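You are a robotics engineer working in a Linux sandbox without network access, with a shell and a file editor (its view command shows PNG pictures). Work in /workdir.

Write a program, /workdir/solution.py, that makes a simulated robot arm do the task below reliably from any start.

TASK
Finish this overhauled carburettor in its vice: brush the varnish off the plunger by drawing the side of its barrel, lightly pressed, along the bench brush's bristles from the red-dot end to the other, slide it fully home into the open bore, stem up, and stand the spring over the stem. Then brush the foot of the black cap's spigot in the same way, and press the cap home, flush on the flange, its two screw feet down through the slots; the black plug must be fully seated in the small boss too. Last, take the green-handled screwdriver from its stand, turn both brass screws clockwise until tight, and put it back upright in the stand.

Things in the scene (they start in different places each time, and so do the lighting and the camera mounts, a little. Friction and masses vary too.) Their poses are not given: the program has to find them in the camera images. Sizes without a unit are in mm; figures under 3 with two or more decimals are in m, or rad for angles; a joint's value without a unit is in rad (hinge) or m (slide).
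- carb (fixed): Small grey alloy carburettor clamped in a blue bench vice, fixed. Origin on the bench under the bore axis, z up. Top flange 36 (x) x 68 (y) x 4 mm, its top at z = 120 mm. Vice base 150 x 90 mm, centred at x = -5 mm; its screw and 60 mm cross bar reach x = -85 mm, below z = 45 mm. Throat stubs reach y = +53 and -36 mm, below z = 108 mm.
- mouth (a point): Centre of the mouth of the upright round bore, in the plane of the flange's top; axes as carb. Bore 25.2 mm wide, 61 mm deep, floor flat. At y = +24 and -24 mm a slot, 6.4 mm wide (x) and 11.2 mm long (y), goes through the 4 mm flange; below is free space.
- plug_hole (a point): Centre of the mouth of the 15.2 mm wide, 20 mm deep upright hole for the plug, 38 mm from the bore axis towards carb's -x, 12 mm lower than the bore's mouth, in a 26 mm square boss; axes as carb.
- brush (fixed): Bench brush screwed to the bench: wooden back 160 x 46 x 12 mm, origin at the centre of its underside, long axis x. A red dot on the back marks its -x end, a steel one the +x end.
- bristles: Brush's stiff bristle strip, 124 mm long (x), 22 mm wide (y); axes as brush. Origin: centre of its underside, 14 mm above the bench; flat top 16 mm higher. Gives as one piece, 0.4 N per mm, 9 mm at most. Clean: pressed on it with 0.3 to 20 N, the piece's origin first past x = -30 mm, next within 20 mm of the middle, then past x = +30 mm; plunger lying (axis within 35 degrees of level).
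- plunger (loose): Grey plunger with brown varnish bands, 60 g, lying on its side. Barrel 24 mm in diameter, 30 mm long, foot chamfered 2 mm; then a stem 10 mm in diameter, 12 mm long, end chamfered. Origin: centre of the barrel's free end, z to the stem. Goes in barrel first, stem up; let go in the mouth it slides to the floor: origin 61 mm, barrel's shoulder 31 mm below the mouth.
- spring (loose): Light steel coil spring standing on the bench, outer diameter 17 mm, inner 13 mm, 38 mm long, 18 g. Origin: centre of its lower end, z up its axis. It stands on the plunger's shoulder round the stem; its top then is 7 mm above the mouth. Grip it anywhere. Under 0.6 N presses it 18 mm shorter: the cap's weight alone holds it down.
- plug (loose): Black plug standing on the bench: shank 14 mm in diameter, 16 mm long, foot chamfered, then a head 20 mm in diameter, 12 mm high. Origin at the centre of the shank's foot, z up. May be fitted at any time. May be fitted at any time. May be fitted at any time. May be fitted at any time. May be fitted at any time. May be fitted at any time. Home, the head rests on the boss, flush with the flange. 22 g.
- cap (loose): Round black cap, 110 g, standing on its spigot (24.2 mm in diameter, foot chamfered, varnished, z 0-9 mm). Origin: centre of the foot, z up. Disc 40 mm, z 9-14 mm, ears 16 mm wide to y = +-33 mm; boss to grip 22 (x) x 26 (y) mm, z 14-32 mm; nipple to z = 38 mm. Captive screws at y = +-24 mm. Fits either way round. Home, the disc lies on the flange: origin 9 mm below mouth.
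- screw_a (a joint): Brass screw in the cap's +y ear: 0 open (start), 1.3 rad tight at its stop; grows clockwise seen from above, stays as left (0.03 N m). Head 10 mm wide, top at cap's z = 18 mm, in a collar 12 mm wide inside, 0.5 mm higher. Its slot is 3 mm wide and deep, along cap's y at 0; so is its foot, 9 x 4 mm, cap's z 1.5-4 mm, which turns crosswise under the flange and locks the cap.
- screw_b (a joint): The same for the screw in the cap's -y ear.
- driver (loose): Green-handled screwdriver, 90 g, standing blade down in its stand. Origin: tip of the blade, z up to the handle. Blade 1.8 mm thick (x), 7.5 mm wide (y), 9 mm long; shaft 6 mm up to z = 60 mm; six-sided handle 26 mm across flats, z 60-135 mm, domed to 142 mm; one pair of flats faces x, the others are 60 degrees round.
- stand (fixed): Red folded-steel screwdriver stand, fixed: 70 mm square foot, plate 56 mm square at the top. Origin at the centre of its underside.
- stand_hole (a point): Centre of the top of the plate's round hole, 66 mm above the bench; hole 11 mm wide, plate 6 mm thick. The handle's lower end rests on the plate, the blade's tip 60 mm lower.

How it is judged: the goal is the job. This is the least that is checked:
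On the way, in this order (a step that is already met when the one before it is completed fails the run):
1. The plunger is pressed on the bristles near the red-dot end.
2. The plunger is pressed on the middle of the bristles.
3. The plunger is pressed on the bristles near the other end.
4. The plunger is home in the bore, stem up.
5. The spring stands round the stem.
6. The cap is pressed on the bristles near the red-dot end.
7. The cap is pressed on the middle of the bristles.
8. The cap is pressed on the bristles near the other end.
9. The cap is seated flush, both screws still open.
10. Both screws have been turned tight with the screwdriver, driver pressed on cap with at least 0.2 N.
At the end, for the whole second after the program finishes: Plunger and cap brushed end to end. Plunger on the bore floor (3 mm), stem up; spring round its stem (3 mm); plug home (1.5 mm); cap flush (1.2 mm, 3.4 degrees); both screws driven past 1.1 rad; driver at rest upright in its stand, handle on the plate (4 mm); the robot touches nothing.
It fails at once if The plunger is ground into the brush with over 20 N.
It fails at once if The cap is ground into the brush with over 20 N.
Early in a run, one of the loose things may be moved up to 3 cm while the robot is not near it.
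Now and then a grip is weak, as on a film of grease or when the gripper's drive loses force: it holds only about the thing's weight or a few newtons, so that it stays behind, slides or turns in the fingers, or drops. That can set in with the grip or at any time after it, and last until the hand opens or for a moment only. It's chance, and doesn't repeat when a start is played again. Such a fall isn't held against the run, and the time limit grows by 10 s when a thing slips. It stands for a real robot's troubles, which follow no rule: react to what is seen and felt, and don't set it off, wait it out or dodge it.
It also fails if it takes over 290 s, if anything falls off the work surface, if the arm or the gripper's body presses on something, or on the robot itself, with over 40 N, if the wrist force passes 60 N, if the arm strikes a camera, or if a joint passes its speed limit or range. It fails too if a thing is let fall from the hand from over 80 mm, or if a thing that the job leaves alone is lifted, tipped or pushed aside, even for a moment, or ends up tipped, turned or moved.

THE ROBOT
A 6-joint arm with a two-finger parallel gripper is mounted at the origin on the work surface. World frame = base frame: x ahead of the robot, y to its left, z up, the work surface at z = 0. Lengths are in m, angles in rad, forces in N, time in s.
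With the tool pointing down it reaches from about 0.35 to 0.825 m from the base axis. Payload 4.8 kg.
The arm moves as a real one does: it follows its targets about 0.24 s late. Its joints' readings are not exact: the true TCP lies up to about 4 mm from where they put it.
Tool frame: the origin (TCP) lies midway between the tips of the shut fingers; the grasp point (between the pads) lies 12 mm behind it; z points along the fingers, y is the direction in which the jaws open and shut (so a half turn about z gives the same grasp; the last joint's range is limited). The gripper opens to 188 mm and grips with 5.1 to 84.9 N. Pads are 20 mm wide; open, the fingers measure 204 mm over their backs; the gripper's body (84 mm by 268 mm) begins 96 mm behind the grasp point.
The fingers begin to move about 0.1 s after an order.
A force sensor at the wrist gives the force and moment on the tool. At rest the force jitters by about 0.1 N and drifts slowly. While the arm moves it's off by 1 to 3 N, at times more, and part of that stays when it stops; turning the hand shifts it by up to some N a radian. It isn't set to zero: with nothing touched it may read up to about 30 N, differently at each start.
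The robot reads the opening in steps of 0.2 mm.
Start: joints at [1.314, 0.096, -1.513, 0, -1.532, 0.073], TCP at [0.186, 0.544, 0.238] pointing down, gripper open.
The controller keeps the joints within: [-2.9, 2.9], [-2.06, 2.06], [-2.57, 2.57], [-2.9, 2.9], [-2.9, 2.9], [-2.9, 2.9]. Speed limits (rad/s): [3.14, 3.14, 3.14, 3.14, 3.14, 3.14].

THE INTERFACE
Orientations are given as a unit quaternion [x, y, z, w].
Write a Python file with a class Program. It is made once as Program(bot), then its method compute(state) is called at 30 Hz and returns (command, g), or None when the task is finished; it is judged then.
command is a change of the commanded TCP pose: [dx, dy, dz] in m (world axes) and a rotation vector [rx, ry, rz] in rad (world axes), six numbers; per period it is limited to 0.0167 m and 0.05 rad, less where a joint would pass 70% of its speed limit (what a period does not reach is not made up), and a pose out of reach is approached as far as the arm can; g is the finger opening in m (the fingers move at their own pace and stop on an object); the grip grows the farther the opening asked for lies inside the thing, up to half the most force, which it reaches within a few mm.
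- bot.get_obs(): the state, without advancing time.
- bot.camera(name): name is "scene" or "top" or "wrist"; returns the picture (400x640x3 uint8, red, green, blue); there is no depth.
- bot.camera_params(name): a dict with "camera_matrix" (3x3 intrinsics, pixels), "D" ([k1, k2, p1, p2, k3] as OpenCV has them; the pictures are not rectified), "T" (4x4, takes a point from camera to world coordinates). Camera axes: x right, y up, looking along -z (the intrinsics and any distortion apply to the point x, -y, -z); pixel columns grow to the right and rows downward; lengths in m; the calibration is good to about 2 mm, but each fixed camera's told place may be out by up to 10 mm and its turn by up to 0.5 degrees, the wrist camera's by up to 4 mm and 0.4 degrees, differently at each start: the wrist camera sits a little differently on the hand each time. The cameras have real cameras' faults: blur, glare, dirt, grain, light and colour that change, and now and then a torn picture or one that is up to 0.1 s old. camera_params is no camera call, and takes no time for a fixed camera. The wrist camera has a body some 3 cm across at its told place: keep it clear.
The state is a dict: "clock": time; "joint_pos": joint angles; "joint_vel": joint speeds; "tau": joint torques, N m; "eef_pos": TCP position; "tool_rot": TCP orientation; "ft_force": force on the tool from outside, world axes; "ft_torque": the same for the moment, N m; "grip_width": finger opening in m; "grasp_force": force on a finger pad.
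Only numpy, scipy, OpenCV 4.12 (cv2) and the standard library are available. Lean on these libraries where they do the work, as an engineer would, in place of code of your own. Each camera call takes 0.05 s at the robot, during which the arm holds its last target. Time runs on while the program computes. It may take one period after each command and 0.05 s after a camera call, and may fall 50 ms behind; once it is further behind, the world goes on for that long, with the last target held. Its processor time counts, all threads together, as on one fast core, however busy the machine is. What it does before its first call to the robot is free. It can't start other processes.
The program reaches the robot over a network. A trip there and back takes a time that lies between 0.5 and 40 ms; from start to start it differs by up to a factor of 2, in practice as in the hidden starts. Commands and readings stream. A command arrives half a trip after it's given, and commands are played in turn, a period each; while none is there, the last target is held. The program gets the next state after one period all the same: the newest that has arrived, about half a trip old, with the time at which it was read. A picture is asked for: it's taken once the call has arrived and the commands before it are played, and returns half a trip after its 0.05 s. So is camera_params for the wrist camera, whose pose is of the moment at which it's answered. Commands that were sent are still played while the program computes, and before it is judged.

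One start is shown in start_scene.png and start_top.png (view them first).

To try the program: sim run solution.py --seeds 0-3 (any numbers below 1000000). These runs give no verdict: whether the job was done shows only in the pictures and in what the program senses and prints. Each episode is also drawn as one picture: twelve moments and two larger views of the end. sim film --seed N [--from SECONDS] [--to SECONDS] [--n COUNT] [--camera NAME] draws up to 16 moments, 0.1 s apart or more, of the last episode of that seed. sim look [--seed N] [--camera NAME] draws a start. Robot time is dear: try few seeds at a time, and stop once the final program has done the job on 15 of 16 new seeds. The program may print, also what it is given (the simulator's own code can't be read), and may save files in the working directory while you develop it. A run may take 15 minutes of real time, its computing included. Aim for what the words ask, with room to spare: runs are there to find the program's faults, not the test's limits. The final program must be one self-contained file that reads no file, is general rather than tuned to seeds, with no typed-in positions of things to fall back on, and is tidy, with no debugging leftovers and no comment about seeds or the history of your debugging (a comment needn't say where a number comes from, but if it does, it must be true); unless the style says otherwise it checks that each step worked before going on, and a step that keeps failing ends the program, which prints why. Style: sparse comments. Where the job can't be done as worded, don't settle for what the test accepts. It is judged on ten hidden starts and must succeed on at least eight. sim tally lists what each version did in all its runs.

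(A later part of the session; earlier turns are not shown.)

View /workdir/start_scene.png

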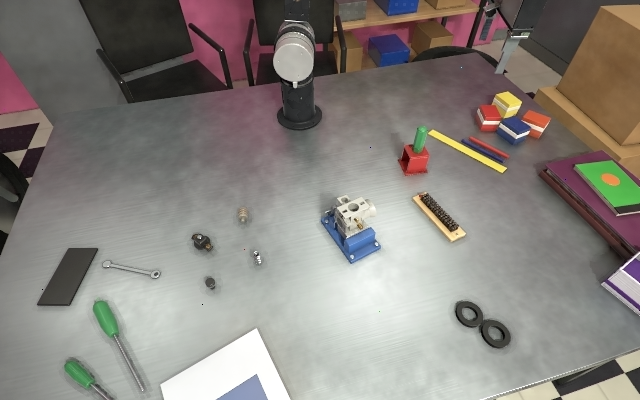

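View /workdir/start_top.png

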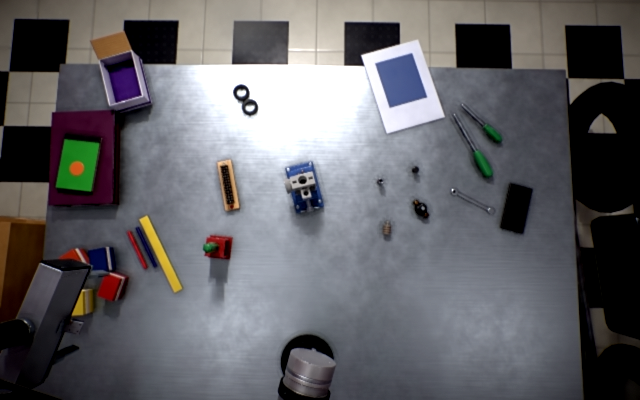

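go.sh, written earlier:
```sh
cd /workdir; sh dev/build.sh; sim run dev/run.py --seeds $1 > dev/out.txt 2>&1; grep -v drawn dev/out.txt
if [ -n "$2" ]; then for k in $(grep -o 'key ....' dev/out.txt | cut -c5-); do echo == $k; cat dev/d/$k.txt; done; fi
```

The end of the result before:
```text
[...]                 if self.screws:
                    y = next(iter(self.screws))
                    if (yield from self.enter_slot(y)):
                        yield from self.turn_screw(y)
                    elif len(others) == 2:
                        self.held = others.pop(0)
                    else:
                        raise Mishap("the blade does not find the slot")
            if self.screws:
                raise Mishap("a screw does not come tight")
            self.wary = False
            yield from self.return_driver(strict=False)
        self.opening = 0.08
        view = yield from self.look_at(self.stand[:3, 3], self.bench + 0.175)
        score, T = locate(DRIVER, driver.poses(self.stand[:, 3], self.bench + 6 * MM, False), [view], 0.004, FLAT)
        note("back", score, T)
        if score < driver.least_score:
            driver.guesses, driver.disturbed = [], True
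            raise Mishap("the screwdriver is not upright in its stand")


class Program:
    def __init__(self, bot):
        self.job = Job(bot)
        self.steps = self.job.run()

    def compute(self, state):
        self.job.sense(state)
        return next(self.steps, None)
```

```bash
cd /workdir/dev && sh go.sh 8-11; sim --help | head -40
```

```text
seed 8: ran (192.71 s, 7.39 s of it while the program computed)
  peaks (forces smoothed over 0.04 s; joint_speed as a share of its limit): {'wrist_N': 10.28, 'joint_speed': 0.48}
  printed:
    key c071
    25 s, the plunger: the grip on the plunger has slackened
    INJECT plunger 34.3167 [ 0.43 -0.22  0.01]
    34 s, the plunger: the grip on the plunger has slackened
    INJECT plug 122.1583 [ 0.46 -0.38  0.04]
    122 s, the plug: the grip on the plug has slackened
    123 s, the plug: the plug has left the fingers
    Done after 191 s.
seed 9: ran (215.27 s, 7.88 s of it while the program computed)
  peaks (forces smoothed over 0.04 s; joint_speed as a share of its limit): {'wrist_N': 26.1, 'joint_speed': 0.52}
  printed:
    key c00a
    45 s, the plunger: the hand has run into something
    INJECT spring 80.425 [ 0.6  -0.32  0.06]
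    81 s, the spring: the grip on the spring has slackened
    81 s, the spring: the spring has left the fingers
    109 s, the cap: the grip on the cap has slackened
    INJECT cap 116.95 [ 0.56 -0.2   0.02]
    117 s, the cap: the grip on the cap has slackened
    Done after 214 s.
seed 10: ran (291.03 s, 28.25 s of it while the program computed)
  peaks (forces smoothed over 0.04 s; joint_speed as a share of its limit): {'wrist_N': 11.03, 'joint_speed': 0.53}
  printed:
    key 72b9
    126 s, the plug: the plug is not home
    154 s, the plug: the plug is not to be found
    179 s, the plug: the plug is not to be found
    206 s, the plug: the plug is not to be found
    231 s, the plug: the plug is not to be found
    255 s, the plug: the plug is not to be found
    280 s, the plug: the plug is not to be found
    TIMEOUT
seed 11: ran (171.1 s, 6.15 s of it while the program computed)
  peaks (forces smoothed over 0.04 s; joint_speed as a share of its limit): {'wrist_N': 11.03, 'joint_speed': 0.54}
  printed:
    key 27b1
    56 s, the spring: the spring has moved in the fingers
    Done after 170 s.
4 run
usage: sim [-h] {run,look,film,tally} ...

positional arguments:
  {run,look,film,tally}

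options:
  -h, --help            show this help message and exit
```

```bash
cd /workdir/dev && head -90 d/72b9.txt | cut -c1-230; echo; head -50 d/c00a.txt | cut -c1-200; grep -A8 -B8 "moved in" d/27b1.txt | cut -c1-200; cat show.py
```

```bash
cd /workdir && sim film --seed 10 --from 116 --to 135 --n 12
```

```text
1.9 v1 fixture green 0.8 <[356.98 319.01  -1.16] y1.415 z1.00> [357.06 332.81 105.  ]
4.0 v3 fixture tan 0.745 <[552.63 248.86  -2.74] y0.174 z1.00> [570.38 247.63  12.  ]
6.4 v5 fixture blue 0.744 <[561.59 -11.47   1.24] y-0.278 z1.00> [610.69 -23.8   30.  ]
13.1 v8 calib [0.722 0.707 0.693 0.721] <[563.54 -14.46   2.41] y-0.279 z1.00> <[  75.77  -11.68 -203.29] y-4.709 z0.97>
13.1 v8 dots [0.648 0.255] <[556.54 247.39   2.41] y0.170 z1.00>
15.7 v9 survey cap [[0.794 <[ 472.06 -373.27    2.41] y-3.747 z1.00>] [0.794 <[ 472.08 -373.25    2.41] y-3.748 z1.00>] [0.274 <[ 405.99 -217.64    2.41] y-4.430 z1.00>] [0.243 <[ 481.92 -551.17    2.41] y-3.705 z1.00>]]
15.7 v9 survey plug [[0.778 <[ 582.08 -307.64    2.41] y0.012 z1.00>] [0.584 <[ 556.21 -196.89    2.41] y-0.001 z1.00>] [0.515 <[ 526.81 -455.42    2.41] y-0.005 z1.00>] [0.307 <[ 415.05 -226.3     2.41] y0.027 z1.00>]]
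15.7 v9 survey plunger [[0.39 <[ 392.38 -214.89   14.11] y0.198 z0.00>] [0.186 <[ 562.46 -191.17   14.11] y-2.832 z0.00>] [0.206 <[ 412.56 -612.     14.11] y-0.195 z0.00>] [0.159 <[ 474.34 -576.84   14.11] y1.141 z0.00>]]
15.7 v9 survey spring [[0.599 <[ 555.99 -195.66    2.41] y0.048 z1.00>] [0.35 <[ 528.65 -461.24    2.41] y-0.127 z1.00>] [0.323 <[ 477.45 -562.31    2.41] y-0.013 z1.00>] [0.168 <[ 309.7  -335.22    2.41] y-0.001 z1.00>]]
19.4 v10 first plunger [[0.538 <[ 392.16 -214.94   14.11] y0.205 z0.00>]]
21.0 v11 second plunger 0.532 <[ 392.27 -214.93   14.11] y0.200 z0.00>
24.9 v11 grip plunger 0.0232 42.4 [-0.22  0.   -0.06]
31.5 v12 first plunger [[0.596 <[ 393.62 -202.97   14.11] y-0.470 z0.00>]]
33.2 v13 second plunger 0.569 <[ 393.73 -202.9    14.11] y-0.474 z0.00>
37.2 v13 grip plunger 0.0228 42.4 [-0.25  0.    0.15]
38.4 v14 hold plunger 0.594 0.598 0.388 [ 0.25  0.   -0.05] 0.000723 42.4
42.6 v15 hold plunger 0.761 0.814 0.717 [0.05 0.   0.42] 0.0099 42.5
44.2 v15 brush 1.52 0.00114
48.9 v16 hold plunger 0.782 0.782 0.104 [-0.08 -0.    0.38] 0.00176 42.4
48.9 v16 brushed 2.13
52.8 v17 hold plunger 0.62 0.623 0.426 [-0.29 -0.   -0.63] 0.0294 42.4
52.8 v17 carb 0.768 [-0.03  0.72 -0.05]
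55.0 v17 feel 0.419 0.000228 [ 0.1  -0.04]
55.4 v17 feel -0.126 0.000589 [0.15 0.05]
55.4 v17 seat 0 False
55.4 v17 insert plunger (0, 0) 0.000589 [0.15 0.05]
59.3 v19 stem 0.707 [1.13 0.79] [0.57 0.55 0.51 0.46 0.44 0.41 0.38 0.37 0.36 0.37 0.37 0.38 0.42 0.43 0.45 0.43 0.4 0.37 0.34 0.27]
61.7 v20 first spring [[0.546 <[ 555.96 -195.25    2.41] y-0.214 z1.00>]]
63.1 v21 second spring 0.545 <[ 556.23 -195.1     2.41] y-0.389 z1.00>
66.3 v21 grip spring 0.0156 42.4 [-0.32  0.   -0.07]
67.5 v22 hold spring 0.597 0.617 0.458 [-0.   -0.   -0.78] 8.23e-05 42.4
70.0 v23 hold spring 0.493 0.564 1.28 [-0.   -0.   -2.19] 3.8e-05 42.4
72.3 v23 feel -0.277 0.000289 [ 0.21 -0.25]
73.1 v23 feel 0.0939 0.00121 [ 0.19 -0.26]
73.1 v23 seat 0 False
73.1 v23 insert spring (0, 0) 0.00121 [ 0.19 -0.26]
76.4 v25 inspect spring [[0.845 [ 0.01 -0.46 -2.53]] [0.841 [ 0.04 -0.46 -2.1 ]] [0.834 [ 0.09 -0.46 -1.54]]] 0.00158
79.1 v26 first cap [[0.821 <[ 472.75 -373.5     2.41] y-3.743 z1.00>]]
80.6 v27 second cap 0.782 <[ 472.76 -373.64    2.41] y-3.742 z1.00>
83.8 v27 grip cap 0.0217 42.4 [-0.1   0.   -0.06]
85.0 v28 hold cap 0.692 0.716 0.197 [ 0.   -0.39 -0.73] 0.0117 42.4
89.9 v29 hold cap 0.614 0.648 0.926 [-0.    0.38 -0.15] 0.00947 42.4
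91.4 v29 brush 1.32 0.00114
96.1 v30 hold cap 0.649 0.689 0.462 [ 0.   -0.38 -0.76] 0.0226 42.4
96.1 v30 brushed 2.04
99.0 v31 hold cap 0.706 0.728 0.563 [-0.    0.01 -0.38] 0.0131 42.4
102.0 v31 feel 0.168 0.000306 [ 0.24 -0.06]
103.3 v31 seat 11.2 True
103.3 v31 insert cap (0, 0) -0.000135 [ 0.62 -0.13]
106.6 v33 inspect cap [[0.759 [ 0.53 -0.16 -1.49]] [0.758 [ 0.53 -0.15 -1.31]] [0.755 [ 0.52 -0.11 -1.05]]] -0.000334
108.9 v34 first plug [[0.62 <[ 582.33 -307.38    2.41] y-0.019 z1.00>]]
110.2 v35 second plug 0.63 <[ 582.39 -307.47    2.41] y-0.021 z1.00>
113.4 v35 grip plug 0.0188 42.4 [-0.34  0.   -0.05]
114.6 v36 hold plug 0.611 0.612 0.162 [-0.   -0.   -0.27] 1.34e-05 42.4
118.2 v37 hold plug 0.653 0.648 0.11 [-0.   -0.    0.18] 9.89e-06 42.4
120.3 v37 feel 0.138 0.000276 [ 0.05 -0.17]
120.8 v37 feel -0.251 0.000779 [ 0.1  -0.13]
122.2 v37 seat 10.7 True
122.2 v37 insert plug (0, 0) -0.000608 [ 0.16 -0.11]
125.5 v39 inspect plug [[0.559 [-2.01  0.42 -5.34]] [0.455 [-2.19  0.53  5.59]] [0.432 [-2.19  0.5  10.14]]] 0.00875
** 126 s, the plug: the plug is not home
127.5 v40 first plug [[0.553 <[513.1   18.51  89.07] y-0.021 z1.00>]]
129.0 v41 second plug 0.334 <[513.12  18.68  89.53] y-0.033 z1.00>
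131.8 v42 survey plug [[0.483 <[ 526.03 -459.      2.41] y-0.004 z1.00>] [0.383 <[ 471.8  -568.84    2.41] y0.014 z1.00>] [0.39 <[ 424.15 -609.2     2.41] y-0.018 z1.00>] [0.323 <[ 489.76 -538.49   12.11] y-1.903 z0.00>] [0.358 <[
134.1 v43 first plug [[0.293 <[ 512.87 -468.68    2.41] y0.043 z1.00>] [0.306 <[ 513.82 -495.38   12.11] y1.108 z0.00>]]
135.7 v44 first plug [[0.335 <[ 469.07 -578.84    2.41] y-0.005 z1.00>] [0.242 <[ 487.77 -544.97   12.11] y-1.918 z0.00>]]
137.8 v45 survey plug [[0.547 <[ 526.95 -455.5     2.41] y-0.047 z1.00>] [0.363 <[ 538.23 -476.25   12.11] y-4.119 z0.00>] [0.356 <[ 480.16 -591.37   12.11] y-4.194 z0.00>] [0.325 <[ 487.24 -546.72    2.41] y0.030 z1.00>] [0.359 <
140.1 v46 first plug [[0.395 <[ 527.08 -460.66    2.41] y0.004 z1.00>] [0.298 <[ 513.45 -494.46   12.11] y1.038 z0.00>]]
141.7 v47 second plug 0.242 <[ 527.09 -460.75    2.41] y0.010 z1.00>
143.2 v48 first plug [[0.262 <[ 468.86 -579.64    2.41] y-0.005 z1.00>] [0.35 <[ 476.15 -570.37   12.11] y1.103 z0.00>]]
145.1 v49 survey plug [[0.506 <[ 461.71 -580.64    2.41] y0.017 z1.00>] [0.366 <[ 418.06 -615.23    2.41] y-0.010 z1.00>] [0.36 <[ 476.7  -564.14   12.11] y-2.272 z0.00>] [0.348 <[ 537.53 -477.59   12.11] y-3.896 z0.00>] [0.33 <[ 
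147.5 v50 first plug [[0.374 <[ 467.52 -579.76    2.41] y-0.034 z1.00>] [0.263 <[ 487.51 -544.89   12.11] y-1.893 z0.00>]]
148.9 v51 second plug 0.232 <[ 467.58 -580.      2.41] y-0.022 z1.00>
150.5 v52 first plug [[0.303 <[ 421.51 -616.64    2.41] y0.041 z1.00>] [0.286 <[ 418.08 -634.7    12.11] y1.345 z0.00>]]
153.5 v53 survey plug [[0.27 <[ 712.02 -246.27   12.11] y-1.414 z0.00>] [0.132 <[695.47 -28.23  12.11] y-0.000 z0.00>] [0.153 <[730.93 -68.45  12.11] y-2.958 z0.00>] [0.13 <[718.94 -66.08   2.41] y-0.002 z1.00>] [0.11 <[704.5  -28
** 154 s, the plug: the plug is not to be found
156.5 v54 survey plug [[0.477 <[ 525.81 -459.09    2.41] y-0.004 z1.00>] [0.327 <[ 511.23 -472.5    12.11] y0.788 z0.00>] [0.386 <[ 471.6  -568.88    2.41] y-0.078 z1.00>] [0.361 <[ 423.9  -609.27    2.41] y-0.010 z1.00>] [0.362 <
158.9 v55 first plug [[0.299 <[ 512.88 -468.65    2.41] y0.043 z1.00>] [0.293 <[ 513.71 -495.16   12.11] y1.088 z0.00>]]
160.5 v56 first plug [[0.283 <[ 468.86 -578.7     2.41] y-0.002 z1.00>] [0.294 <[ 480.61 -562.57   12.11] y-2.177 z0.00>]]
162.5 v57 survey plug [[0.543 <[ 526.94 -455.56    2.41] y-0.043 z1.00>] [0.352 <[ 538.48 -476.13   12.11] y-4.099 z0.00>] [0.425 <[ 423.58 -611.86    2.41] y0.001 z1.00>] [0.371 <[ 480.04 -591.54   12.11] y-4.196 z0.00>] [0.339 <
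164.9 v58 first plug [[0.401 <[ 527.06 -460.63    2.41] y0.015 z1.00>] [0.322 <[ 526.22 -470.39   12.11] y-2.027 z0.00>]]
166.4 v59 second plug 0.267 <[ 527.15 -460.66    2.41] y0.017 z1.00>
168.2 v60 first plug [[0.336 <[ 421.92 -616.56    2.41] y-0.014 z1.00>] [0.341 <[ 418.42 -634.79   12.11] y1.334 z0.00>]]
170.0 v61 survey plug [[0.502 <[ 461.48 -580.65    2.41] y0.022 z1.00>] [0.363 <[ 418.15 -615.17    2.41] y0.006 z1.00>] [0.341 <[ 476.49 -564.14   12.11] y-2.270 z0.00>] [0.354 <[ 537.57 -478.52   12.11] y-3.923 z0.00>] [0.325 <[
172.4 v62 first plug [[0.376 <[ 467.84 -579.85    2.41] y-0.032 z1.00>] [0.243 <[ 487.3  -581.33   12.11] y-3.198 z0.00>]]
174.0 v63 second plug 0.219 <[ 467.88 -579.85    2.41] y-0.065 z1.00>
175.4 v64 first plug [[0.277 <[ 407.42 -667.18    2.41] y0.029 z1.00>] [0.329 <[ 418.47 -634.78   12.11] y1.337 z0.00>]]
178.4 v65 survey plug [[0.268 <[ 711.95 -246.34   12.11] y-1.412 z0.00>] [0.157 <[730.55 -69.06  12.11] y-2.983 z0.00>] [0.138 <[708.97 -68.97   2.41] y0.000 z1.00>] [0.123 <[704.4  -28.37   2.41] y-0.002 z1.00>] [0.135 <[740.06 -
** 179 s, the plug: the plug is not to be found
181.5 v66 survey plug [[0.476 <[ 525.83 -458.95    2.41] y0.002 z1.00>] [0.324 <[ 511.2  -472.44   12.11] y0.783 z0.00>] [0.384 <[ 471.43 -569.09    2.41] y-0.108 z1.00>] [0.317 <[ 489.43 -539.17   12.11] y-1.899 z0.00>] [0.349 <[

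1.9 v1 fixture green 0.766 <[342.99 286.08  -0.23] y1.134 z1.00> [325.97 296.39 105.  ]
4.0 v3 fixture tan 0.727 <[567.81 276.6   -0.37] y0.210 z1.00> [567.99 273.38  12.  ]
6.4 v5 fixture blue 0.778 <[558.08  -8.51   3.19] y0.223 z1.00> [585.11 -12.26  30.  ]
13.1 v8 calib [0.768 0.656 0.647 0.647] <[558.06  -7.02   1.76] y0.220 z1.00> <[  73.48  -15.9  -200.1 ] y-4.712 z0.97>
13.1 v8 dots [0.694 0.223] <[567.25 278.45   1.76] y0.208 z1.00>
15.5 v9 survey cap [[0.75 <[ 558.28 -198.93    1.76] y0.255 z1.00>] [0.24 <[ 411.61 -219.12    1.76] y1.556 z1.00>] [0.221 <[ 523.88 -469.01    1.76] y-3.515 z1.00>] [0.218 <[ 480.74 -553.46    1.76] 
15.5 v9 survey plug [[0.741 <[ 483.18 -353.29    1.76] y-0.002 z1.00>] [0.492 <[ 527.42 -455.79    1.76] y0.002 z1.00>] [0.4 <[ 599.77 -321.14    1.76] y-0.231 z1.00>] [0.37 <[ 583.51 -317.1     1.76]
15.5 v9 survey plunger [[0.364 <[ 398.41 -217.62   13.46] y0.043 z0.00>] [0.155 <[ 570.88 -309.27   13.46] y-0.371 z0.00>] [0.181 <[ 532.12 -451.99   13.46] y-1.934 z0.00>] [0.18 <[ 469.68 -576.79   1
15.5 v9 survey spring [[0.605 <[ 601.6  -322.65    1.76] y0.222 z1.00>] [0.344 <[ 580.38 -317.1     1.76] y-0.007 z1.00>] [0.398 <[ 528.89 -462.33    1.76] y-0.054 z1.00>] [0.302 <[ 478.72 -564.55    
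19.4 v10 first plunger [[0.456 <[ 397.9  -216.63   13.46] y0.004 z0.00>]]
20.9 v11 second plunger 0.486 <[ 397.89 -216.72   13.46] y0.010 z0.00>
25.1 v11 grip plunger 0.0228 42.4 [-0.18  0.    0.17]
26.3 v12 hold plunger 0.443 0.538 0.581 [ 1.18  0.   -0.07] 0.0452 42.4
31.0 v13 hold plunger 0.662 0.683 0.391 [-0.26 -0.    0.27] 0.00475 42.4
32.5 v13 brush 1.06 0.00125
37.2 v14 hold plunger 0.698 0.702 0.0393 [-0.02 -0.    0.15] 0.00206 42.4
37.2 v14 brushed 2.22
41.4 v15 hold plunger 0.579 0.668 0.809 [-0.78 -0.   -0.34] 0.0502 42.4
41.4 v15 carb 0.716 [ 0.69 -0.99  0.05]
43.7 v15 feel 12.5 0.00414 [0.75 0.54]
** 45 s, the plunger: the hand has run into something
53.7 v16 first plunger [[0.314 <[ 415.57 -216.57    1.76] y-0.023 z1.00>] [0.455 <[ 397.58 -216.84   13.46] y-0.000 z0.00>]]
55.4 v17 second plunger 0.485 <[ 397.63 -216.96   13.46] y0.005 z0.00>
59.6 v17 grip plunger 0.0228 42.4 [-0.21  0.    0.18]
60.8 v18 hold plunger 0.492 0.591 0.585 [ 1.22  0.   -0.11] 0.0456 42.4
64.9 v19 hold plunger 0.59 0.667 0.614 [-0.9  -0.   -0.24] 0.0453 42.4
64.9 v19 carb 0.713 [ 0.67 -0.94  0.05]
67.1 v19 feel 14.4 0.00343 [0.72 0.54]
67.9 v19 feel -1.82 -0.000236 [-0.84 -0.4 ]
67.9 v19 seat 0 False
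67.9 v19 insert plunger (0, 0) -0.000236 [-0.12  0.15]
71.9 v21 stem 0.647 [-0.2  0.6] [0.47 0.5 0.53 0.48 0.43 0.37 0.3 0.24 0.2 0.21 0.22 0.24 0.28 0.29 0.29 0.27 0.25 0.27 0.3 0.27]
73.9 v22 first spring [[0.713 <[ 601.61 -321.51    1.76] y-0.122 z1.00>]]
75.4 v23 second spring 0.615 <[ 601.72 -321.75    1.76] y-0.320 z1.00>
78.6 v23 grip spring 0.0158 42.5 [-0.34  0.   -0.  ]
79.8 v24 hold spring 0.461 0.455 0.387 [-0.   -0.   -0.66] 2.01e-05 42.4
** INJECT spring 80.425 [ 0.6  -0.32  0.06]
** 81 s, the spring: the grip on the spring has slackened
** 81 s, the spring: the spring has left the fingers
83.3 v25 survey spring [[0.533 <[ 602.18 -322.2     9.96] y-3.450 z0.00>] [0.49 <[ 584.41 -316.48    1.76] y0.008 z1.00>] [0.457 <[ 540.96 -452.35    9.96] y-2.129 z0.00>] [0.442 <[ 717.74 -255.78    
85.7 v26 first spring [[0.621 <[ 603.89 -321.03    1.76] y0.052 z1.00>] [0.371 <[ 574.09 -314.57    9.96] y-0.203 z0.00>]]
87.2 v27 second spring 0.521 <[ 603.94 -321.19    1.76] y0.048 z1.00>
90.4 v27 grip spring 0.0158 42.4 [-0.33  0.   -0.02]
91.6 v28 hold spring 0.373 0.394 0.596 [ 0.  0. -1.] 6.21e-06 42.4
94.5 v29 hold spring 0.379 0.397 0.631 [-0.   -0.   -1.07] 2.89e-05 42.4
96.8 v29 feel -0.37 0.00034 [ 0.23 -0.19]
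97.6 v29 feel 0.112 0.00125 [ 0.22 -0.41]
97.6 v29 seat 0 False
97.6 v29 insert spring (0, 0) 0.00125 [ 0.22 -0.41]
100.9 v31 inspect spring [[0.854 [ 0.07 -1.08 -1.63]] [0.851 [ 0.11 -1.05 -1.27]] [0.817 [ 0.15 -1.03 -0.24]]] 0.00187
43.5 v15 feel 0.236 0.000498 [-0.27  0.12]
43.5 v15 seat 0 False
43.5 v15 insert plunger (0, 0) 0.000498 [-0.27  0.12]
47.4 v17 stem 0.754 [-0.32  0.44] [0.44 0.47 0.46 0.43 0.38 0.32 0.26 0.22 0.19 0.19 0.2 0.2 0.21 0.19 0.17 0.14 0.12 0.13 0.17 0.17]
49.7 v18 first spring [[0.681 <[ 612.8  -339.96    1.92] y0.189 z1.00>]]
51.3 v19 second spring 0.459 <[ 611.02 -341.16    1.92] y0.243 z1.00>
54.5 v19 grip spring 0.0158 42.3 [-0.2   0.   -0.03]
55.7 v20 hold spring 0.191 0.431 2.95 [ 0.    0.   -5.02] 5.52e-05 42.3
** 56 s, the spring: the spring has moved in the fingers
60.3 v21 first spring [[0.768 <[ 612.59 -340.8     1.92] y0.167 z1.00>] [0.519 <[ 618.11 -341.4    10.12] y-3.216 z0.00>]]
61.9 v22 second spring 0.545 <[ 612.72 -340.79    1.92] y-0.017 z1.00>
65.2 v22 grip spring 0.0158 42.4 [-0.22  0.   -0.02]
66.4 v23 hold spring 0.344 0.371 0.964 [-0.   -0.   -1.62] 6.51e-06 42.4
69.3 v24 hold spring 0.324 0.326 0.418 [ 0.   0.  -0.7] 2.38e-05 42.4
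71.6 v24 feel 0.0238 0.000325 [ 0.19 -0.22]
72.4 v24 feel -0.134 0.00122 [ 0.15 -0.23]
72.4 v24 seat 0 False
from load import *
r=Rec(sys.argv[1]); ims=[];lab=[]
for i,n,T,l,m in r.r['show']:
    if len(sys.argv)>2 and not any(a in l for a in sys.argv[2:]): continue
    ims.append(draw(r.view(i),[(globals()[n],T)],None,300)); lab.append('v%d %s'%(i,l))
mont(ims,min(6,len(ims)),labels=lab)
```

```text
picture: /workdir/pics/part_3_10.png
```

```bash
cd /workdir/dev && cat load.py util.py; ls d/72b9*; python3 show.py 72b9 "126 inspect" "125 inspect" "129 second" "107 inspect" "76 inspect"
```

View /workdir/dev/a.png

```text
exec(open('/workdir/dev/all.py').read())
from util import *
import glob,os,sys
def note(*a,**k): pass
class Rec:
    def __init__(s,key):
        s.r=pickle.load(open('/workdir/dev/d/%s.pkl'%key,'rb')); s.cams={n:Camera(p) for n,p in s.r['params'].items()}
        s.r['views']=sum([pickle.load(open('/workdir/dev/d/%s.v%d'%(key,k//50),'rb')) for k in range(0,s.r['views'],50)],[])
        s.mount=s.r['views'][-1][3]; s.cams['wrist'].mount=s.mount
    def view(s,i):
        f,tool,w,m,K,t=s.r['views'][i]
        cam=[c for c in s.cams.values() if np.allclose(c.K,K)][0]
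        return View(cam,f,tool,w)
import pickle,cv2,numpy as np,time
from mont import mont
np.set_printoptions(precision=3,suppress=True,linewidth=200)
def draw(v,items,half=60,size=480,centre=None):
    uvs=[v.edges(s,np.linalg.inv(v.eye)@T)[1] for s,T in items]
    a=np.vstack(uvs)
    c=(a.min(0)+a.max(0))/2 if centre is None and len(a) else np.array(centre if centre is not None else (340,230))
    if half is None: half=max(np.ptp(a,axis=0).max()/2+12,30) if len(a) else 100
    k=size/2/half
    M=np.array([[k,0,size/2-k*c[0]],[0,k,size/2-k*c[1]]])
    im=cv2.warpAffine(v.rgb,M,(size,size),flags=cv2.INTER_CUBIC); im=np.clip(im*220/np.percentile(im,97),0,255).astype(np.uint8)
    for u in a: cv2.circle(im,tuple(np.rint((M@[u[0],u[1],1])*8).astype(int).tolist()),8,(255,0,255),-1,cv2.LINE_AA,3)
    return im
d/72b9.pkl
d/72b9.txt
d/72b9.v0
d/72b9.v1
d/72b9.v2
```

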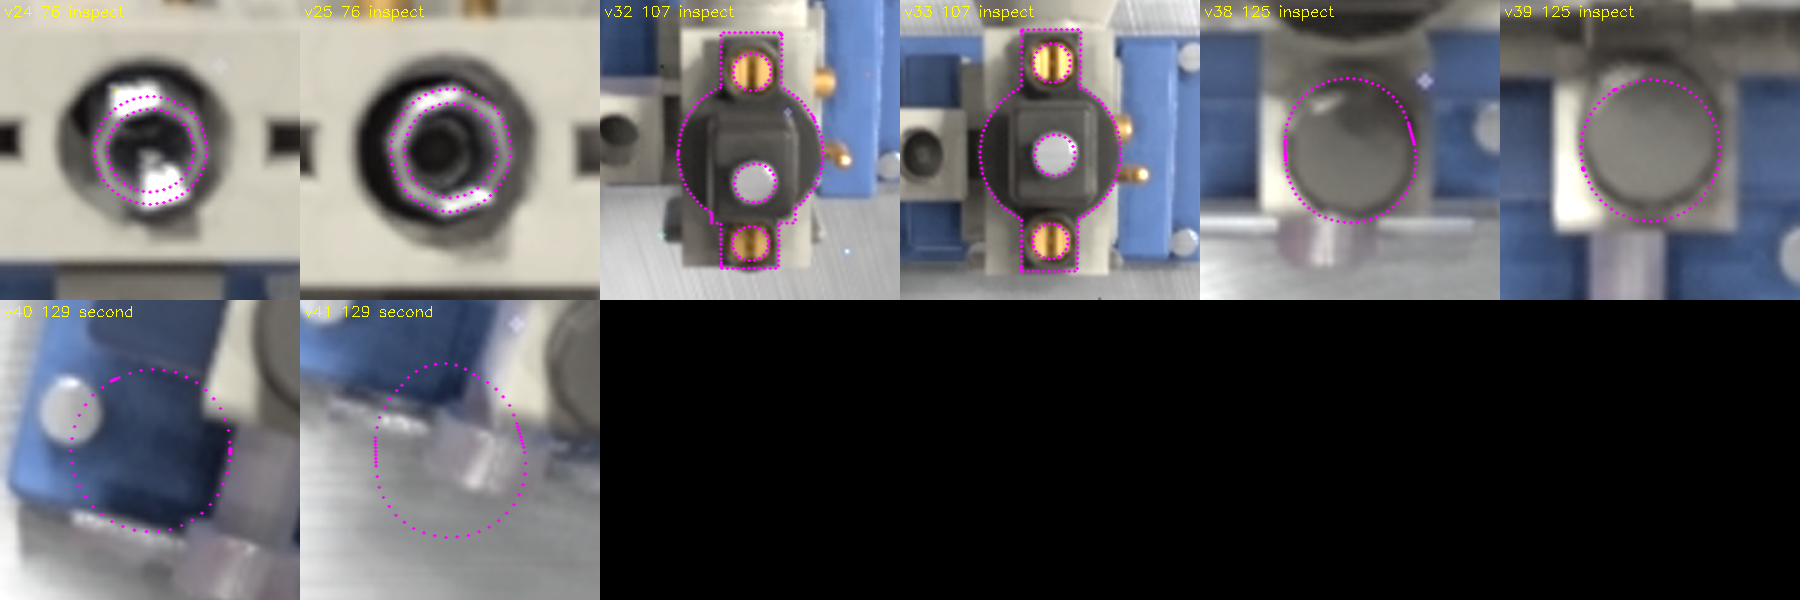

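```bash
cd /workdir/dev && cat > t1.py <<'E'
from load import *
r=pickle.load(open('d/c00a.pkl','rb'))
f0=None
for st,aim in r['log']:
    t=st['clock']
    if 42.4<t<45 and round(t*30)%3==0:
        f0=st['ft_force'] if f0 is None else f0
        print('%.1f'%t,(st['eef_pos']-aim[:3,3])*1e3,st['eef_pos']*1e3,st['ft_force']-f0,round(facing(aim),2))
E
python3 t1.py; for k in d/*.txt; do echo $k; grep -E "hold plunger|carb |feel" $k | head -8 | cut -c1-100; done; python3 show.py c00a "26 hold" "31 hold" "41 hold" "41 carb" "65 hold"
```

View /workdir/dev/a.png

```text
42.4 [ 0.12  -0.185  0.938] [561.042  -7.06  144.54 ] [0. 0. 0.] 0.48
42.5 [ 0.243 -0.229  0.494] [561.165  -7.105 144.096] [ 0.222 -0.017  0.28 ] 0.48
42.6 [ 0.286 -0.228  0.266] [561.208  -7.104 143.868] [ 0.035 -0.113  0.504] 0.48
42.7 [ 0.298 -0.208  0.911] [561.219  -7.083 143.751] [ 0.241 -0.205  0.088] 0.48
42.8 [ 0.329 -0.212  1.831] [561.251  -7.088 143.528] [ 0.4   -0.067  0.418] 0.48
42.9 [ 0.292 -0.198  2.284] [561.214  -7.073 142.838] [ 0.103 -0.077  0.463] 0.48
43.0 [ 0.269 -0.204  2.495] [561.19   -7.08  141.906] [ 0.106 -0.044  0.361] 0.48
43.1 [ 0.253 -0.195  2.594] [561.175  -7.071 140.863] [ 0.062 -0.229 -0.243] 0.48
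43.2 [0.214 0.159 2.991] [561.136  -6.716 140.116] [-2.471 -0.302  3.252] 0.48
43.3 [0.467 0.347 3.912] [561.389  -6.528 139.894] [-6.634  0.08   8.375] 0.48
43.4 [0.719 0.508 1.942] [561.641  -6.367 139.791] [-10.857  -0.686  12.888] 0.48
43.5 [0.759 0.531 1.919] [561.681  -6.345 139.768] [-10.978  -0.894  12.935] 0.48
43.6 [0.76  0.53  1.905] [561.682  -6.346 139.755] [-10.675  -0.735  12.786] 0.48
43.7 [0.766 0.527 1.92 ] [561.69   -6.346 139.769] [-10.888  -0.911  12.696] 0.48
43.8 [0.658 0.44  1.919] [561.689  -6.356 139.768] [-10.851  -0.878  12.859] 0.48
43.9 [0.324 0.213 1.905] [561.685  -6.346 139.754] [-10.654  -0.756  12.792] 0.48
44.0 [0.063 0.036 1.925] [561.69   -6.332 139.774] [-10.597  -0.839  12.898] 0.48
44.1 [ 0.011 -0.018  1.915] [561.687  -6.35  139.765] [-10.652  -0.752  12.666] 0.48
44.2 [ 0.044 -0.026  3.051] [561.72   -6.358 139.777] [-11.284  -0.532  13.112] 0.48
44.3 [0.119 0.007 4.114] [561.795  -6.325 139.716] [-13.605  -0.529  16.436] 0.48
44.4 [0.399 0.125 4.144] [562.075  -6.208 139.746] [-15.978  -1.406  19.64 ] 0.48
44.5 [ 0.292  0.121 -7.366] [562.207  -6.136 139.722] [-16.917  -1.643  20.459] 0.48
44.6 [  0.041  -0.02  -15.025] [562.116  -6.227 139.72 ] [-12.506  -0.447  16.546] 0.48
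44.7 [ -1.938  -0.798 -15.532] [560.137  -7.006 139.214] [-0.028 -0.574 -1.183] 0.48
44.8 [-1.203 -1.084 -9.742] [560.872  -7.292 145.004] [ 0.332 -0.453  0.033] 0.48
44.9 [-0.576 -1.277 -5.425] [561.5    -7.485 149.321] [ 0.501 -0.383  0.559] 0.48
d/26f6.txt
27.5 v13 hold plunger 0.172 0.272 [2.48 0.   0.23] -0.09 0.0228 42.4
32.0 v14 hold plunger 0.269 0.31 [-1.99 -0.   -0.04] 0.116 0.0228 42.4
38.1 v15 hold plunger 0.343 0.349 [ 0.47  0.   -0.38] -0.022 0.0228 42.4
42.0 v16 hold plunger 0.226 0.248 [1.89 0.   0.2 ] -0.0861 0.0228 42.4
42.0 v16 carb 0.735 [-0.2   0.54 -0.04]
44.2 v16 feel 0.155 0.000254 [ 0.22 -1.29]
44.6 v16 feel -0.317 0.000758 [ 0.22 -1.37]
65.0 v24 feel 0.109 0.000309 [ 0.22 -0.16]
d/27b1.txt
25.9 v12 hold plunger 0.541 0.656 0.998 [1.31 0.   0.1 ] 0.064 42.4
30.6 v13 hold plunger 0.646 0.687 0.66 [-0.56 -0.    0.49] 0.00358 42.4
36.8 v14 hold plunger 0.755 0.764 0.201 [-0.09 -0.    0.32] 0.0032 42.4
40.8 v15 hold plunger 0.686 0.7 0.315 [-0.36 -0.   -0.22] 0.0218 42.4
40.8 v15 carb 0.696 [ 0.67 -0.93  0.02]
43.0 v15 feel 0.401 2.83e-05 [-0.3  -0.03]
43.5 v15 feel 0.236 0.000498 [-0.27  0.12]
71.6 v24 feel 0.0238 0.000325 [ 0.19 -0.22]
d/46ed.txt
25.8 v12 hold plunger 0.52 0.559 2.42 [ 2.44  0.   -0.31] 0.13 42.4
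30.4 v13 hold plunger 0.698 0.708 0.111 [-0.29 -0.    0.51] 5.85e-05 42.4
36.6 v14 hold plunger 0.767 0.771 0.153 [-0.08 -0.    0.35] 9e-05 42.4
40.6 v15 hold plunger 0.662 0.673 0.57 [-0.44 -0.   -0.3 ] 0.0343 42.4
40.6 v15 carb 0.694 [ 0.21 -0.99  0.02]
43.3 v15 feel -0.0218 0.000226 [-0.13  0.05]
43.7 v15 feel 0.114 0.000583 [-0.1   0.07]
61.2 v21 feel 0.133 0.000321 [ 0.26 -0.34]
d/4c8b.txt
25.8 v12 hold plunger 0.608 0.601 0.119 [ 0.09  0.   -0.29] 0.00508 42.4
30.5 v13 hold plunger 0.733 0.736 0.22 [-0.09 -0.    0.35] 0.00262 42.4
36.7 v14 hold plunger 0.819 0.821 0.208 [-0.04 -0.    0.3 ] 0.00118 42.5
40.7 v15 hold plunger 0.599 0.663 0.588 [-0.47 -0.   -0.31] 0.035 42.4
40.7 v15 carb 0.769 [ 0.1  -0.66 -0.1 ]
42.9 v15 feel -0.113 0.000191 [ 0.04 -0.26]
43.3 v15 feel 0.694 0.000568 [ 0.08 -0.16]
60.7 v21 feel -0.402 0.000313 [ 0.16 -0.14]
d/6b24.txt
26.3 v12 hold plunger 0.672 0.673 0.264 [ 0.18  0.   -0.05] 0.000794 42.4
30.7 v13 hold plunger 0.717 0.717 0.171 [-0.05 -0.    0.36] 0.000566 42.4
36.9 v14 hold plunger 0.806 0.803 0.177 [-0.06 -0.    0.28] 0.00154 42.4
41.0 v15 hold plunger 0.627 0.704 0.579 [-0.39 -0.   -0.45] 0.0354 42.4
41.0 v15 carb 0.725 [ 0.21 -0.53 -0.03]
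43.2 v15 feel -0.177 -9.98e-05 [-0.13 -0.09]
43.6 v15 feel 0.596 0.000408 [-0.02 -0.18]
70.5 v24 feel -0.102 0.000314 [ 0.21 -0.19]
d/7014.txt
25.4 v12 hold plunger 0.741 0.75 0.615 [-0.23 -0.   -0.32] 0.000364 42.4
30.2 v13 hold plunger 0.679 0.706 0.626 [ 1.3   0.   -0.04] 0.047 42.4
36.4 v14 hold plunger 0.736 0.738 0.0761 [ 0.17  0.   -0.33] 0.000138 42.4
40.5 v15 hold plunger 0.651 0.73 1.37 [-2.33 -0.   -0.43] 0.103 42.4
40.5 v15 carb 0.785 [ 0.29 -0.52  0.17]
42.8 v15 feel -0.079 0.000293 [ 0.15 -0.21]
43.3 v15 feel 0.136 0.000675 [ 0.16 -0.18]
60.3 v21 feel 0.303 0.000331 [ 0.18 -0.18]
d/72b9.txt
38.4 v14 hold plunger 0.594 0.598 0.388 [ 0.25  0.   -0.05] 0.000723 42.4
42.6 v15 hold plunger 0.761 0.814 0.717 [0.05 0.   0.42] 0.0099 42.5
48.9 v16 hold plunger 0.782 0.782 0.104 [-0.08 -0.    0.38] 0.00176 42.4
52.8 v17 hold plunger 0.62 0.623 0.426 [-0.29 -0.   -0.63] 0.0294 42.4
52.8 v17 carb 0.768 [-0.03  0.72 -0.05]
55.0 v17 feel 0.419 0.000228 [ 0.1  -0.04]
55.4 v17 feel -0.126 0.000589 [0.15 0.05]
72.3 v23 feel -0.277 0.000289 [ 0.21 -0.25]
d/a107.txt
25.8 v12 hold plunger 0.161 0.218 [2.55 0.   0.09] -0.141 0.0228 42.4
30.6 v13 hold plunger 0.189 0.351 [-1.83 -0.    0.38] 0.125 0.0228 42.5
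36.7 v14 hold plunger 0.336 0.362 [ 0.03  0.   -0.16] 0.016 0.0228 42.5
40.8 v15 hold plunger 0.242 0.266 [-0.37 -0.   -0.26] 0.00717 0.0228 42.5
40.8 v15 carb 0.733 [ 0.05 -1.08  0.08]
42.9 v15 feel 0.227 0.000288 [ 0.15 -0.12]
43.4 v15 feel -0.0921 0.000641 [ 0.17 -0.04]
60.6 v21 feel -0.141 0.000326 [ 0.24 -0.3 ]
d/c00a.txt
26.3 v12 hold plunger 0.443 0.538 0.581 [ 1.18  0.   -0.07] 0.0452 42.4
31.0 v13 hold plunger 0.662 0.683 0.391 [-0.26 -0.    0.27] 0.00475 42.4
37.2 v14 hold plunger 0.698 0.702 0.0393 [-0.02 -0.    0.15] 0.00206 42.4
41.4 v15 hold plunger 0.579 0.668 0.809 [-0.78 -0.   -0.34] 0.0502 42.4
41.4 v15 carb 0.716 [ 0.69 -0.99  0.05]
43.7 v15 feel 12.5 0.00414 [0.75 0.54]
60.8 v18 hold plunger 0.492 0.591 0.585 [ 1.22  0.   -0.11] 0.0456 42.4
64.9 v19 hold plunger 0.59 0.667 0.614 [-0.9  -0.   -0.24] 0.0453 42.4
d/c071.txt
45.5 v16 hold plunger 0.533 0.633 0.788 [ 1.6   0.   -0.07] 0.0546 42.4
50.2 v17 hold plunger 0.677 0.689 0.115 [-0.15 -0.    0.37] 0.00167 42.4
56.3 v18 hold plunger 0.699 0.71 0.188 [-0.03 -0.    0.19] 0.00283 42.4
60.4 v19 hold plunger 0.636 0.716 0.779 [-0.54 -0.   -0.51] 0.046 42.4
60.4 v19 carb 0.793 [ 0.41 -0.91  0.02]
62.6 v19 feel -0.136 7.51e-05 [-0.03 -0.17]
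63.0 v19 feel 0.132 0.000473 [ 0.05 -0.15]
79.9 v25 feel 0.071 0.000326 [ 0.23 -0.21]
d/cf83.txt
26.4 v12 hold plunger 0.628 0.631 0.379 [ 0.26  0.   -0.16] 0.00245 42.4
30.9 v13 hold plunger 0.738 0.744 0.488 [0.18 0.   0.08] 0.00404 42.4
37.1 v14 hold plunger 0.761 0.763 0.126 [-0.06 -0.    0.22] 0.00124 42.4
41.2 v15 hold plunger 0.602 0.663 0.614 [-0.57 -0.   -0.41] 0.04 42.4
41.2 v15 carb 0.737 [ 0.06 -0.71 -0.06]
43.4 v15 feel 0.135 0.000182 [-0.01 -0.12]
43.8 v15 feel -0.256 0.000557 [ 0.08 -0.14]
60.8 v21 feel -0.395 0.000315 [ 0.2  -0.23]
d/ecdf.txt
25.8 v12 hold plunger 0.16 0.32 [4.24 0.   0.35] -0.198 0.0228 42.5
30.6 v13 hold plunger 0.377 0.379 [ 0.12  0.   -0.22] -0.00147 0.0228 42.4
36.8 v14 hold plunger 0.269 0.273 [ 0.43  0.   -0.28] -0.027 0.0228 42.4
40.9 v15 hold plunger 0.228 0.364 [-0.43 -0.   -0.08] -0.0472 0.0228 42.4
40.9 v15 carb 0.806 [-0.19 -0.39 -0.02]
42.9 v15 feel -0.606 0.000614 [ 0.42 -0.29]
43.4 v15 feel 1.29 0.000628 [-0.33 -0.29]
60.3 v21 feel -0.273 0.000377 [ 0.23 -0.37]
```

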